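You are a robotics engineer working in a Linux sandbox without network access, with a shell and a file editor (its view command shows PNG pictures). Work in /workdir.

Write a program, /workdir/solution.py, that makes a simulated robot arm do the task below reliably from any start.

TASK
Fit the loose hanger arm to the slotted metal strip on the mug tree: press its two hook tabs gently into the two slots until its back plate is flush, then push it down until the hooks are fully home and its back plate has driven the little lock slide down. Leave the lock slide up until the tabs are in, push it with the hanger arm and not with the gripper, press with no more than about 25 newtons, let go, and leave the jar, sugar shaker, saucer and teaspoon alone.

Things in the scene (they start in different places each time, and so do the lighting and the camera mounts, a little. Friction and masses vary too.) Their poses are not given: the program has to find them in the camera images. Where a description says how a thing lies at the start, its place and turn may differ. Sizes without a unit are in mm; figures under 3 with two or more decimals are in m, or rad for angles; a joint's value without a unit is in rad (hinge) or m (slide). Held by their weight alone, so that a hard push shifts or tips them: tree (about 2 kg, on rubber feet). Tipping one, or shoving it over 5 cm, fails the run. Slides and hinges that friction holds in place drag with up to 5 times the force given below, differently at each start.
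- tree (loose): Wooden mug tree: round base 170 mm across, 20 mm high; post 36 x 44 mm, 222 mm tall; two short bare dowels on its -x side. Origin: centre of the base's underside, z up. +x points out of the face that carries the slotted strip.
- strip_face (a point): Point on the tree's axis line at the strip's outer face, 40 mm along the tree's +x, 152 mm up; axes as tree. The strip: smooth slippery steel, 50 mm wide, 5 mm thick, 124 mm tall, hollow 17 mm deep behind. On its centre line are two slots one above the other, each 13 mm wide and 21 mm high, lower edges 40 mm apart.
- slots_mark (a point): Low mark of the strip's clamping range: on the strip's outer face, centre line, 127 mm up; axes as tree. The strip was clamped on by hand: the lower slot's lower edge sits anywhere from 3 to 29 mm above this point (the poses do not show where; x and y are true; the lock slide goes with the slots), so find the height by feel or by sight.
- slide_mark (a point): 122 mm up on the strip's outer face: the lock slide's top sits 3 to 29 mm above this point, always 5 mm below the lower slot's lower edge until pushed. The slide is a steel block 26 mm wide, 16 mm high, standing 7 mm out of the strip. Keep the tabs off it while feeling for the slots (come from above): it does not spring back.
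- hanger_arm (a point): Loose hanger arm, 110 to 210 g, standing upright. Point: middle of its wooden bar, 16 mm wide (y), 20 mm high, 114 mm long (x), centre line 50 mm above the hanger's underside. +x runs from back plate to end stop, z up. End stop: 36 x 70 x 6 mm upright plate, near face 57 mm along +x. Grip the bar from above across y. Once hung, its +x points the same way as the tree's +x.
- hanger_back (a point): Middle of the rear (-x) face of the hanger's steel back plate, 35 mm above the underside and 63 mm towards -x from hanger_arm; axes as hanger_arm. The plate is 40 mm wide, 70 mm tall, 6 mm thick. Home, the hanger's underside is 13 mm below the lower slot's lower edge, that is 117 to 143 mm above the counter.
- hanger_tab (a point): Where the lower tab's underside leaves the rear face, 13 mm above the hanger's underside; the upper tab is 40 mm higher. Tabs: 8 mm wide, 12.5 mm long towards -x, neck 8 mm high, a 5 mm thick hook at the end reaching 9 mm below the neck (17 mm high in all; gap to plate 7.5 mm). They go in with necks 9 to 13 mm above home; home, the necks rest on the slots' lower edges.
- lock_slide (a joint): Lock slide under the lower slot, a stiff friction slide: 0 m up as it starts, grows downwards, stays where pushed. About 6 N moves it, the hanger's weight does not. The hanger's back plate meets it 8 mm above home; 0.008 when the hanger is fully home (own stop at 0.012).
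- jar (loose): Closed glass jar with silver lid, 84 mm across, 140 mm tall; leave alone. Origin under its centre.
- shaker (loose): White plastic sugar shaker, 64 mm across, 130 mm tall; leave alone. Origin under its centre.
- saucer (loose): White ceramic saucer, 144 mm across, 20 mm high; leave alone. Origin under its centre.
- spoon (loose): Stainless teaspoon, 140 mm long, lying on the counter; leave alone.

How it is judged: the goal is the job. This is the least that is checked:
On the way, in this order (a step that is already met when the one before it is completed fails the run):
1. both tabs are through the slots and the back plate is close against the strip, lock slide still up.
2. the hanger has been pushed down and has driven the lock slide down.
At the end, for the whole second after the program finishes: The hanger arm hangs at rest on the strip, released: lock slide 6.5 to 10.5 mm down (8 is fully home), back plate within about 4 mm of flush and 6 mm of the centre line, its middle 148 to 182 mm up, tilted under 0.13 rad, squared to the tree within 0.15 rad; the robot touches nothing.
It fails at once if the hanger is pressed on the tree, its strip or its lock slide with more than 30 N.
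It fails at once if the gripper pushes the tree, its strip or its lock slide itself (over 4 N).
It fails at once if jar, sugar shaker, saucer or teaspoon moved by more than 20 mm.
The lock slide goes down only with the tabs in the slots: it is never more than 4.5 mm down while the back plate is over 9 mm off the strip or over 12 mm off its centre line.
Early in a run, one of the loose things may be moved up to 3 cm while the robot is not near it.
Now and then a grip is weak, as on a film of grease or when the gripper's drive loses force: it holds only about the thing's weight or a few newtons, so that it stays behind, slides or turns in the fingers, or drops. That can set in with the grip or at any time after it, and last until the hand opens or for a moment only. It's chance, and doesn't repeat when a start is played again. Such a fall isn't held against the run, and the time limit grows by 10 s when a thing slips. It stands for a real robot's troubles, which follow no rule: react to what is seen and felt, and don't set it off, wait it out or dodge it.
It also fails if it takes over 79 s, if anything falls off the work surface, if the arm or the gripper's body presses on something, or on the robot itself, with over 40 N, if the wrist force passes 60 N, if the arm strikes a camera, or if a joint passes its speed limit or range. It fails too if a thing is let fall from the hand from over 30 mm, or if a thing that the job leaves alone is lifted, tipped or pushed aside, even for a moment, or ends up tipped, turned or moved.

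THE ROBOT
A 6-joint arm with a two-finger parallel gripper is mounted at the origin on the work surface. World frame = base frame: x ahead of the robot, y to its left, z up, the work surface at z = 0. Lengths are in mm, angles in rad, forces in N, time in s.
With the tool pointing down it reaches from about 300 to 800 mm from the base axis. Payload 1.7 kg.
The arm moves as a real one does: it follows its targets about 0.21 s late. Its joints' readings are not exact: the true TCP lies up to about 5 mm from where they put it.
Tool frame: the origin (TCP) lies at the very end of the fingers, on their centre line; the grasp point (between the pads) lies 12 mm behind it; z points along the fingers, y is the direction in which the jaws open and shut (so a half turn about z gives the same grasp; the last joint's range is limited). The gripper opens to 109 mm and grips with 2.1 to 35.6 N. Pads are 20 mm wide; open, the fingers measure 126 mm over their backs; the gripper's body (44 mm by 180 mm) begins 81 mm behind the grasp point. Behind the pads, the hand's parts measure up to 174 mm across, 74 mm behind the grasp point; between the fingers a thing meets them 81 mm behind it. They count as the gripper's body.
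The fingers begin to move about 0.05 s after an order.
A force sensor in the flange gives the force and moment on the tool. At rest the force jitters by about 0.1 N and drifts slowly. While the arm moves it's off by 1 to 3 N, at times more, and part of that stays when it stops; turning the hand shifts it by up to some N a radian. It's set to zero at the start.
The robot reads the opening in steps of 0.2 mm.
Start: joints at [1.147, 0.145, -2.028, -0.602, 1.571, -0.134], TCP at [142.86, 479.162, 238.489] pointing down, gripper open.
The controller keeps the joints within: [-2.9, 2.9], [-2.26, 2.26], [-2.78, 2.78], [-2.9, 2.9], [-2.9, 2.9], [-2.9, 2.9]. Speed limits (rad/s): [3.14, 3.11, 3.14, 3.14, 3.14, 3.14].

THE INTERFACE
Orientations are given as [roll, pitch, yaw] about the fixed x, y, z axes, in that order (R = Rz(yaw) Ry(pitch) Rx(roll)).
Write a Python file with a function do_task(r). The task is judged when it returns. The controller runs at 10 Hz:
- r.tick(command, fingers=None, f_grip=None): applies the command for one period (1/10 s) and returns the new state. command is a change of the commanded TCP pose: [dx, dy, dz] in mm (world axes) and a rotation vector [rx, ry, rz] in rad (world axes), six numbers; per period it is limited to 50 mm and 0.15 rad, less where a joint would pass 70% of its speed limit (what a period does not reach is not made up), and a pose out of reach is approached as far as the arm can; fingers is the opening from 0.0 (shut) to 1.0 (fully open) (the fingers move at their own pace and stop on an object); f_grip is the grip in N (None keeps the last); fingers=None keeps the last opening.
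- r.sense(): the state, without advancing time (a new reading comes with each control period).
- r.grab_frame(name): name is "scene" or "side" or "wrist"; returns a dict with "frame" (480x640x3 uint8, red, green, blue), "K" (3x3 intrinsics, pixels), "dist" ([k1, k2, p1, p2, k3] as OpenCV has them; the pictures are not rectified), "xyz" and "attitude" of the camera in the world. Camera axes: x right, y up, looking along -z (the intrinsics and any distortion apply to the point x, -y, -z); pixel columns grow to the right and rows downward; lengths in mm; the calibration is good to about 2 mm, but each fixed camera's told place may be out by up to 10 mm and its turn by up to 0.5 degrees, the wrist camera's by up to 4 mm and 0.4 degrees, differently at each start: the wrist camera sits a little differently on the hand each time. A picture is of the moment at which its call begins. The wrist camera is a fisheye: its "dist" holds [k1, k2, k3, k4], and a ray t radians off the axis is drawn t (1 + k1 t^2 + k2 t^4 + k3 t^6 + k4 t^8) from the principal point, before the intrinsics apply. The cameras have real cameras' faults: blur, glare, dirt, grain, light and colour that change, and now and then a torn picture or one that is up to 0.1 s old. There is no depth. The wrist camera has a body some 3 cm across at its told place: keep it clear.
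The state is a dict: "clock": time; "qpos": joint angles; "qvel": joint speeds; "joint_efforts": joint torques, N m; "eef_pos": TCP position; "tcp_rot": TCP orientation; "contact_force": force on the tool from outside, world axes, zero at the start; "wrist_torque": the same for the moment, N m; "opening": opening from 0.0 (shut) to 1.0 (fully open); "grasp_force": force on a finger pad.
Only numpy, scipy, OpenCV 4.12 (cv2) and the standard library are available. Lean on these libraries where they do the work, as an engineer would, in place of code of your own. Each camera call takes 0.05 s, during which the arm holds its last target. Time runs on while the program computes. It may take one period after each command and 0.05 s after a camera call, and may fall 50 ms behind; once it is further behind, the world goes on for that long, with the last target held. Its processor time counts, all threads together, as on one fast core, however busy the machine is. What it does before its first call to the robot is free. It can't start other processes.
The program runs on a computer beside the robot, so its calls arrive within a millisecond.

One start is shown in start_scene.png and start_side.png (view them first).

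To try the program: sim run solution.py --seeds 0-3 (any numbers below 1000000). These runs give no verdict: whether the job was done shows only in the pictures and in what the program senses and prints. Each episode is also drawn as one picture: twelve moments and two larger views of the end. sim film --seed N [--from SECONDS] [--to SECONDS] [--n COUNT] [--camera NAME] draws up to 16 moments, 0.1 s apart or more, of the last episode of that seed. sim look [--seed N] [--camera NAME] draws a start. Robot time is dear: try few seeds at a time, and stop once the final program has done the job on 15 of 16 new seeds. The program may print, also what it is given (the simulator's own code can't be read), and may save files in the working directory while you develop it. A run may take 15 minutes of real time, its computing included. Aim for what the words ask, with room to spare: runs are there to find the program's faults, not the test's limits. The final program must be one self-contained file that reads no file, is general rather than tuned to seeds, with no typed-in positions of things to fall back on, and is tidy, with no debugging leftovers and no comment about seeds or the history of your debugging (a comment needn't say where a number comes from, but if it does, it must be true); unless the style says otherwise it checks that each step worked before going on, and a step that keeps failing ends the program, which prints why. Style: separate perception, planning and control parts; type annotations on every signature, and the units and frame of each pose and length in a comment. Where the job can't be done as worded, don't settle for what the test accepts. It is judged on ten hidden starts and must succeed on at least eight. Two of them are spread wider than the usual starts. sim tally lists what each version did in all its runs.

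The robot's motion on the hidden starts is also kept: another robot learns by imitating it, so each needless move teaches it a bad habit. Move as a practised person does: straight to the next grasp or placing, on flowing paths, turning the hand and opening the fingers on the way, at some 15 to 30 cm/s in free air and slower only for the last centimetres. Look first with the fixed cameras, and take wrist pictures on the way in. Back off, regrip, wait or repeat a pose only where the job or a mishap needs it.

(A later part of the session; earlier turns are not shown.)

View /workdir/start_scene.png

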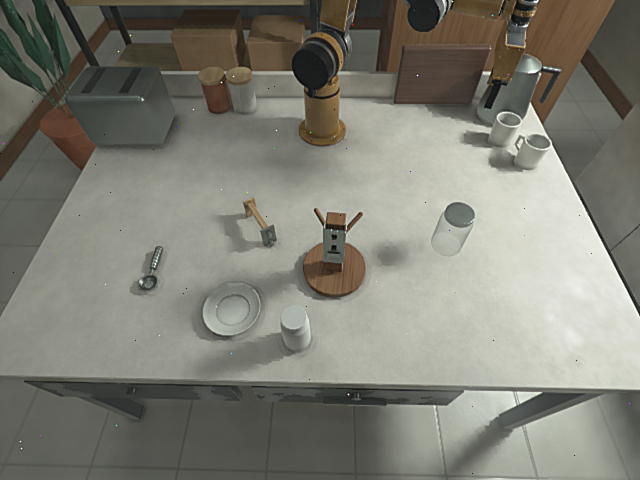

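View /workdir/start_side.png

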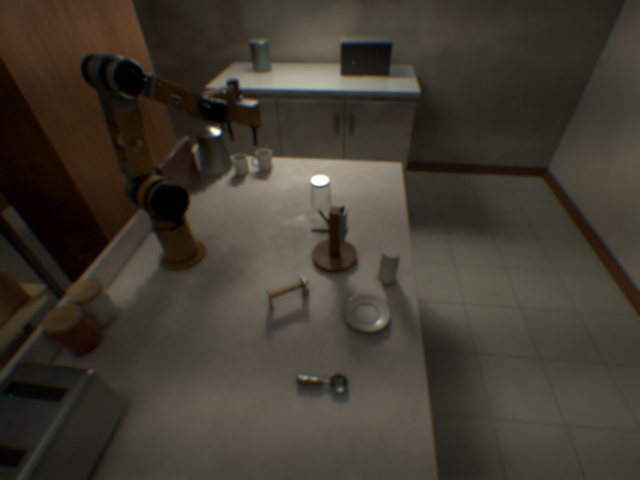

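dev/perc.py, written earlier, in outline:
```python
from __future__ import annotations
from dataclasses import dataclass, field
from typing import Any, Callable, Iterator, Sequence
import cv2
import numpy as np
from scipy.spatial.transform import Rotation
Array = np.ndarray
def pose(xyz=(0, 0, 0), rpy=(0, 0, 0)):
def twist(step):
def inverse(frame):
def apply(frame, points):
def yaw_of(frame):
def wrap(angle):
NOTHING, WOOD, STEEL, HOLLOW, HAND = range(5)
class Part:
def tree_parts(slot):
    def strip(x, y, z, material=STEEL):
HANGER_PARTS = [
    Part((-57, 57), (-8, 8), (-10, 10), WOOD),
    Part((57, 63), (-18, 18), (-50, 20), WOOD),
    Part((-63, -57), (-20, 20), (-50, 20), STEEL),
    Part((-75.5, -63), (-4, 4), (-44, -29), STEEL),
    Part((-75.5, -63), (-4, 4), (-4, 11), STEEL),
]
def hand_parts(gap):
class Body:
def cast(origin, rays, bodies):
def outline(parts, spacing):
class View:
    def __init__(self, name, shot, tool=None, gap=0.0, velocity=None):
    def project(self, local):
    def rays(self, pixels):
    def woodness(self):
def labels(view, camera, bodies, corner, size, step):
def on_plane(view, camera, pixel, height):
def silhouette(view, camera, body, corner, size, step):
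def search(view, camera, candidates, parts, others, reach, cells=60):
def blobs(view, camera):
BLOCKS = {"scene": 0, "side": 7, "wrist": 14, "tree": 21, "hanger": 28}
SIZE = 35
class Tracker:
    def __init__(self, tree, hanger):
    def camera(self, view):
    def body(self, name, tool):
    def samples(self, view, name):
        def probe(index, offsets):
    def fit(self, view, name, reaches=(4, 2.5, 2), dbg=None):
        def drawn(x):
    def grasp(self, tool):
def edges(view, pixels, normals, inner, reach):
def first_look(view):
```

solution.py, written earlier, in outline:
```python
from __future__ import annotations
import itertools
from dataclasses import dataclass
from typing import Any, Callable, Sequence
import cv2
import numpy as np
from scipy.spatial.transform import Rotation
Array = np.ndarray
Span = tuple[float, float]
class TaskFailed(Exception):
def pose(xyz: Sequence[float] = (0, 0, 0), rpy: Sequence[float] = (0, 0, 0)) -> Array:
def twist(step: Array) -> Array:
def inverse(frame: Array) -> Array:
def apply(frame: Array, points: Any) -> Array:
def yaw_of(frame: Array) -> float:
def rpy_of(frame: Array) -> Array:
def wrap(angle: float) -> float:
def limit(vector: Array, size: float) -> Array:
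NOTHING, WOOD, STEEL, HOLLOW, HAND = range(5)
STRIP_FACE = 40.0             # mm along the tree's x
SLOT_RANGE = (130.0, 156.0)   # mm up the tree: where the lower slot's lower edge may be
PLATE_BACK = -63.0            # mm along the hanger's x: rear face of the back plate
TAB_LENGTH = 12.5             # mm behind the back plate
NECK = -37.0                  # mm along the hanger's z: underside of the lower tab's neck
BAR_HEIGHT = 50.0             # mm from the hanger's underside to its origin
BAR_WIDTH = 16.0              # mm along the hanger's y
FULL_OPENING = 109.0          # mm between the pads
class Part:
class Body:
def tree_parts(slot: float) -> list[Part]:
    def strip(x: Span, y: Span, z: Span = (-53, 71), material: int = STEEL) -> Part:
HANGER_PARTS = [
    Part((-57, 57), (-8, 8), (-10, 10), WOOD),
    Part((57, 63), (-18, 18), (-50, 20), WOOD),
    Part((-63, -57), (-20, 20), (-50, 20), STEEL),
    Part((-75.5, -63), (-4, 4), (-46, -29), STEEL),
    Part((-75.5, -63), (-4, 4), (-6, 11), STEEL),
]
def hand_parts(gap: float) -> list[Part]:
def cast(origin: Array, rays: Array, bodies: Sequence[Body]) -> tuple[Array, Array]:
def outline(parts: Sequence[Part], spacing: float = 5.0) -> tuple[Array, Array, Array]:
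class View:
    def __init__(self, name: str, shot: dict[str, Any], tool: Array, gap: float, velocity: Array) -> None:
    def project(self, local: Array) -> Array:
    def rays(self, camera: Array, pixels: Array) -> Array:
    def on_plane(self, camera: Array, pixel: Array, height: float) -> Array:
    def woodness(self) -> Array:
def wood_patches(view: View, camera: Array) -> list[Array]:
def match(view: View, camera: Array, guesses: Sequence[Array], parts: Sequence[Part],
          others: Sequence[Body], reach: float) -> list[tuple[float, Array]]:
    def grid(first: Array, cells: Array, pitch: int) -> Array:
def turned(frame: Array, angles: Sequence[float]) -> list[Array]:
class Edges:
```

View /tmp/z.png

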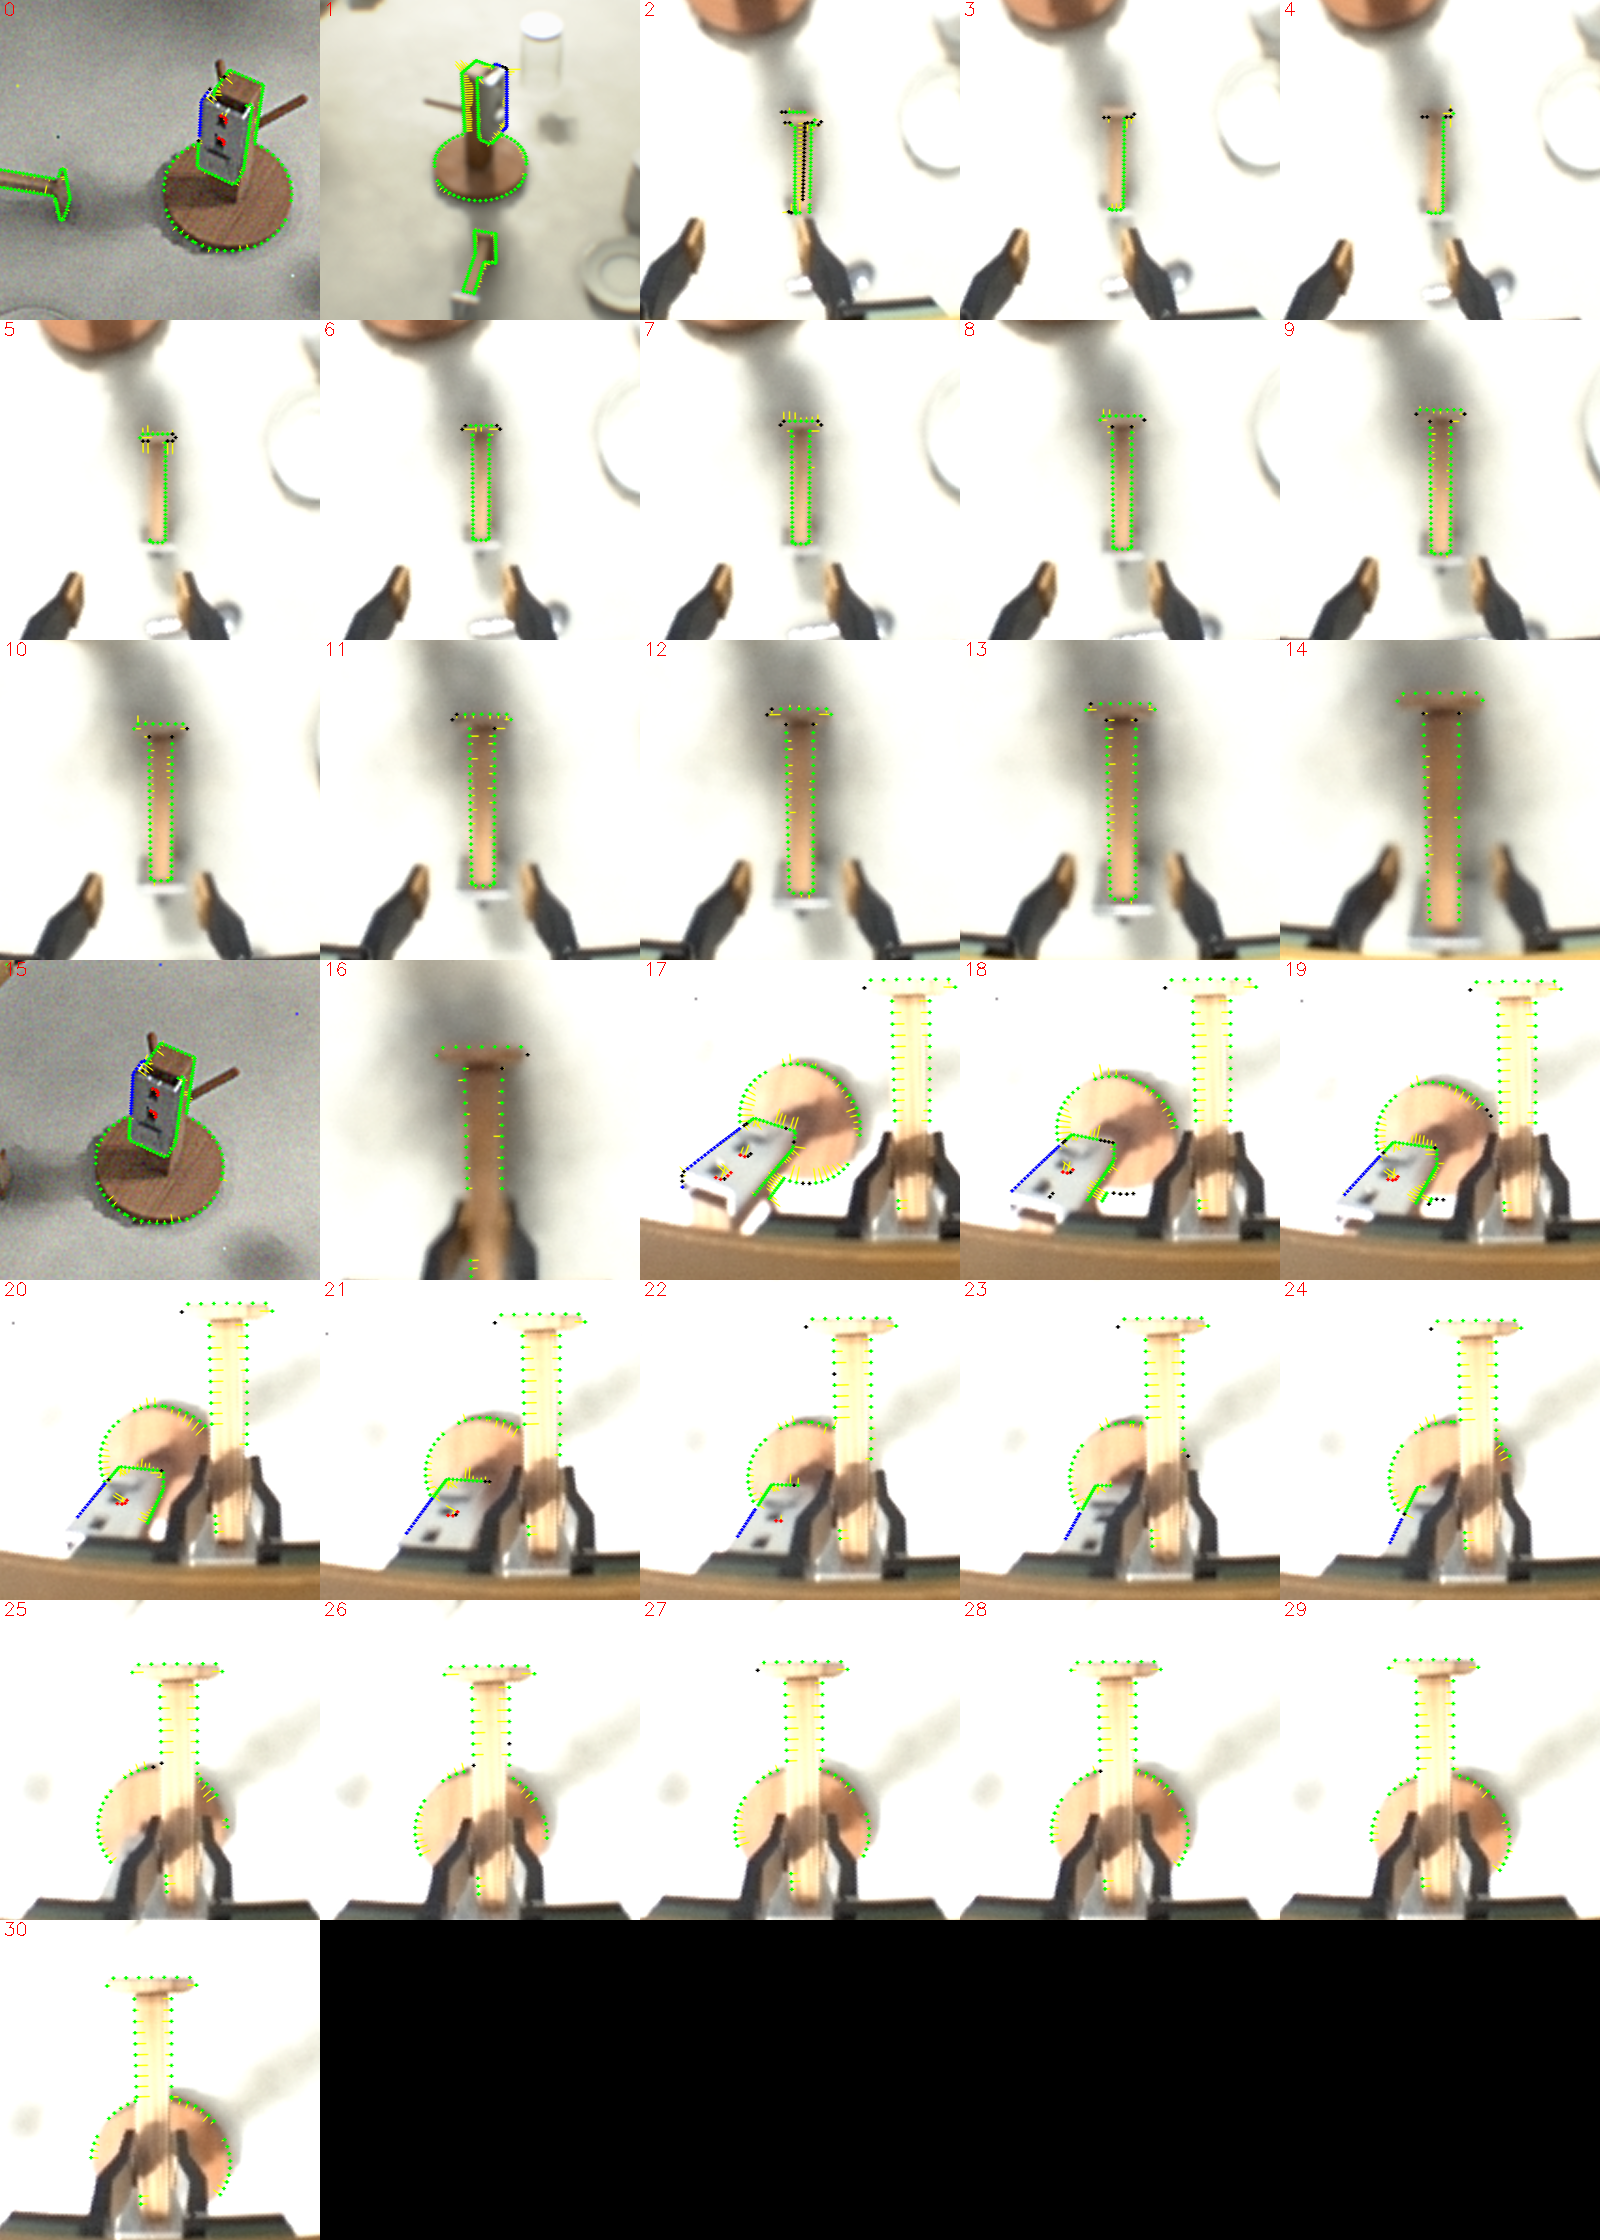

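```bash
cd /workdir/dev; cat > t9.py <<'E'
import sys,pickle,numpy as np,cv2
sys.path.insert(0,'/workdir'); import solution as S
from perc import overlay
import types
np.set_printoptions(precision=2,suppress=True,linewidth=220)
# free 6-dof fit of the tree in single wrist frames with luma edges
ims=[]
for seed,idx in ((1,(17,19,21,23)),(0,(17,18,20,21))):
  log,fr,fits=pickle.load(open(f'/workdir/data/r{seed}.pkl','rb'))
  for i in idx:
    n,f,st=fr[i]; fit=[x for x in fits if x[0]<=16][-1]
    tr=S.Tracker(); tr.frames={k:v.copy() for k,v in fit[4].items()}; tr.extra=dict(fit[5]); tr.held=True; tr.known={'tree','hanger'}
    tr.frames['tree'][:3,3]=fits[-1][4]['tree'][:3,3]*(1,1,0)+(0,0,fit[4]['tree'][2,3]); tr.frames['wrist']=fits[-1][4]['wrist'].copy(); tr.frames['wrist'][2,3]=-.3
    sd=np.ones(35)*1e-4; sd[20]=.5; sd[21:28]=[8,8,float(sys.argv[1]),.002,.002,.01,.01]; tr.cov=np.diag(sd**2)
    v=S.View(n,f,S.pose(st['eef_pos'],st['tcp_rot']),16,np.zeros(3))
    Y=cv2.GaussianBlur(cv2.cvtColor(f['frame'],cv2.COLOR_RGB2GRAY).astype(np.float32),(0,0),.5); v.blue=Y; v.warm=-Y
    d={}; tr.fit(v,'tree',d); print(seed,i,d['share'],d['x'][6:14])
    ims.append(overlay(v,[d],90,400))
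cv2.imwrite('/tmp/z.png',np.vstack([np.hstack(ims[:4]),np.hstack(ims[4:])]))
E
python3 t9.py 8; python3 t9.py 0.1
```

View /tmp/z.png

```text
1 17 0.5943396226415094 [-0.26  3.13  0.31 -3.6   0.   -0.   -0.    0.  ]
1 17 0.5849056603773585 [-0.43  4.51  1.68 -0.    0.   -0.   -0.   -0.  ]
Traceback (most recent call last):
  File "/workdir/dev/t9.py", line 18, in <module>
    ims.append(overlay(v,[d],90,400))
               ~~~~~~~^^^^^^^^^^^^^^
  File "/workdir/dev/perc.py", line 358, in overlay
    im = cv2.warpAffine(view.raw[..., ::-1].copy(), np.array([[k, 0, size/2 - k * c[0]], [0, k, size/2 - k * c[1]]]), (size, size), flags=cv2.INTER_CUBIC)
                        ^^^^^^^^
AttributeError: 'View' object has no attribute 'raw'
Traceback (most recent call last):
  File "/workdir/dev/t9.py", line 18, in <module>
    ims.append(overlay(v,[d],90,400))
               ~~~~~~~^^^^^^^^^^^^^^
  File "/workdir/dev/perc.py", line 358, in overlay
    im = cv2.warpAffine(view.raw[..., ::-1].copy(), np.array([[k, 0, size/2 - k * c[0]], [0, k, size/2 - k * c[1]]]), (size, size), flags=cv2.INTER_CUBIC)
                        ^^^^^^^^
AttributeError: 'View' object has no attribute 'raw'
```

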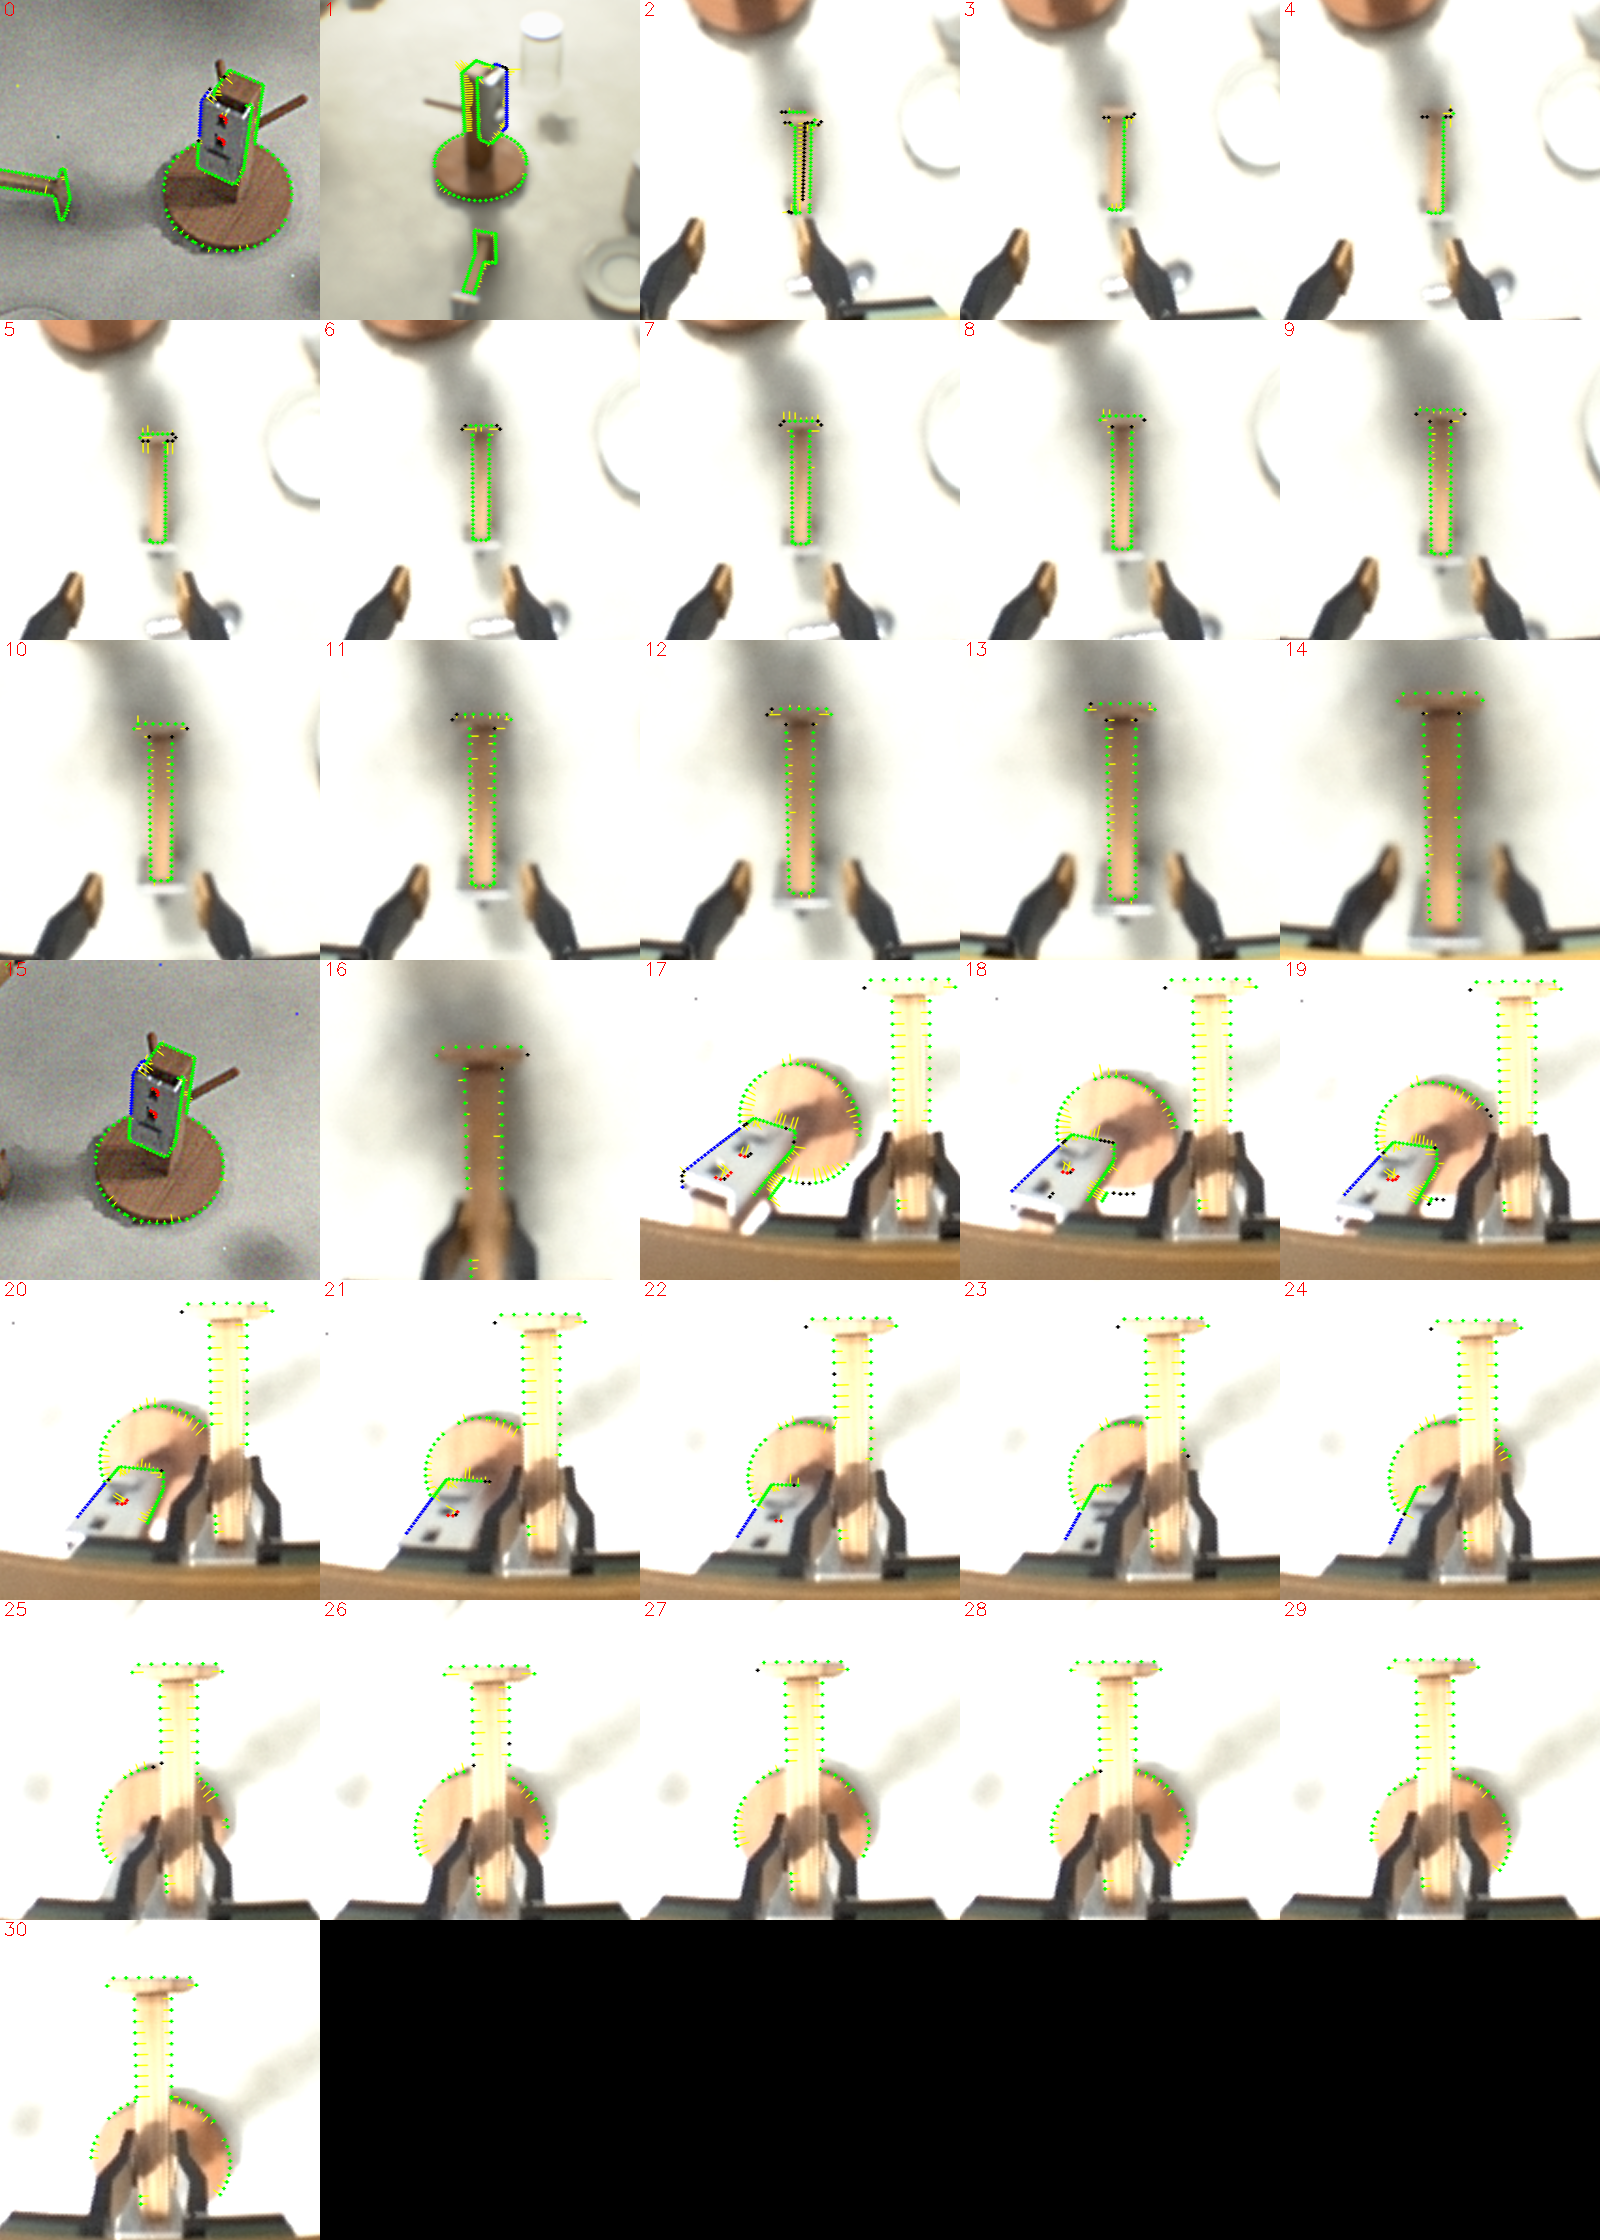

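```bash
cd /workdir/dev; sed -i "s/v.blue=Y;/v.raw=f['frame']; v.blue=Y;/" t9.py; python3 t9.py 8; python3 t9.py 0.1
```

View /tmp/z.png

```text
1 17 0.5943396226415094 [-0.26  3.13  0.31 -3.6   0.   -0.   -0.    0.  ]
1 19 0.6043956043956044 [-0.2   1.68 -0.72 -6.5   0.    0.   -0.   -0.  ]
1 21 0.6477272727272727 [  0.81  -4.96  -5.13 -22.12   0.    -0.    -0.    -0.  ]
1 23 0.7903225806451613 [-0.14  4.81  1.74 -0.55  0.   -0.   -0.    0.  ]
0 17 0.5950413223140496 [  0.35  -5.86   2.11 -19.59   0.    -0.     0.     0.  ]
0 18 0.61 [  0.5   -5.13   1.87 -18.4    0.    -0.     0.     0.  ]
0 20 0.5897435897435898 [  0.73  -2.55   0.17 -13.14  -0.    -0.     0.     0.  ]
0 21 0.5689655172413793 [ 0.05  2.53 -4.17 -1.64 -0.    0.    0.    0.  ]
1 17 0.5849056603773585 [-0.43  4.51  1.68 -0.    0.   -0.   -0.   -0.  ]
1 19 0.6373626373626373 [-0.4   4.39  1.69 -0.    0.    0.   -0.   -0.  ]
1 21 0.5 [-0.11  3.44  0.87 -0.    0.    0.   -0.   -0.  ]
1 23 0.7741935483870968 [-0.13  5.16  1.94  0.    0.   -0.   -0.    0.  ]
0 17 0.4132231404958678 [-0.17  2.94 -0.81  0.    0.   -0.   -0.    0.  ]
0 18 0.43 [ 0.11  2.76 -0.91  0.    0.   -0.    0.    0.  ]
0 20 0.46153846153846156 [ 0.62  1.94 -1.45 -0.    0.   -0.    0.   -0.  ]
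0 21 0.5689655172413793 [-0.07  2.95 -4.49 -0.   -0.    0.    0.    0.  ]
```

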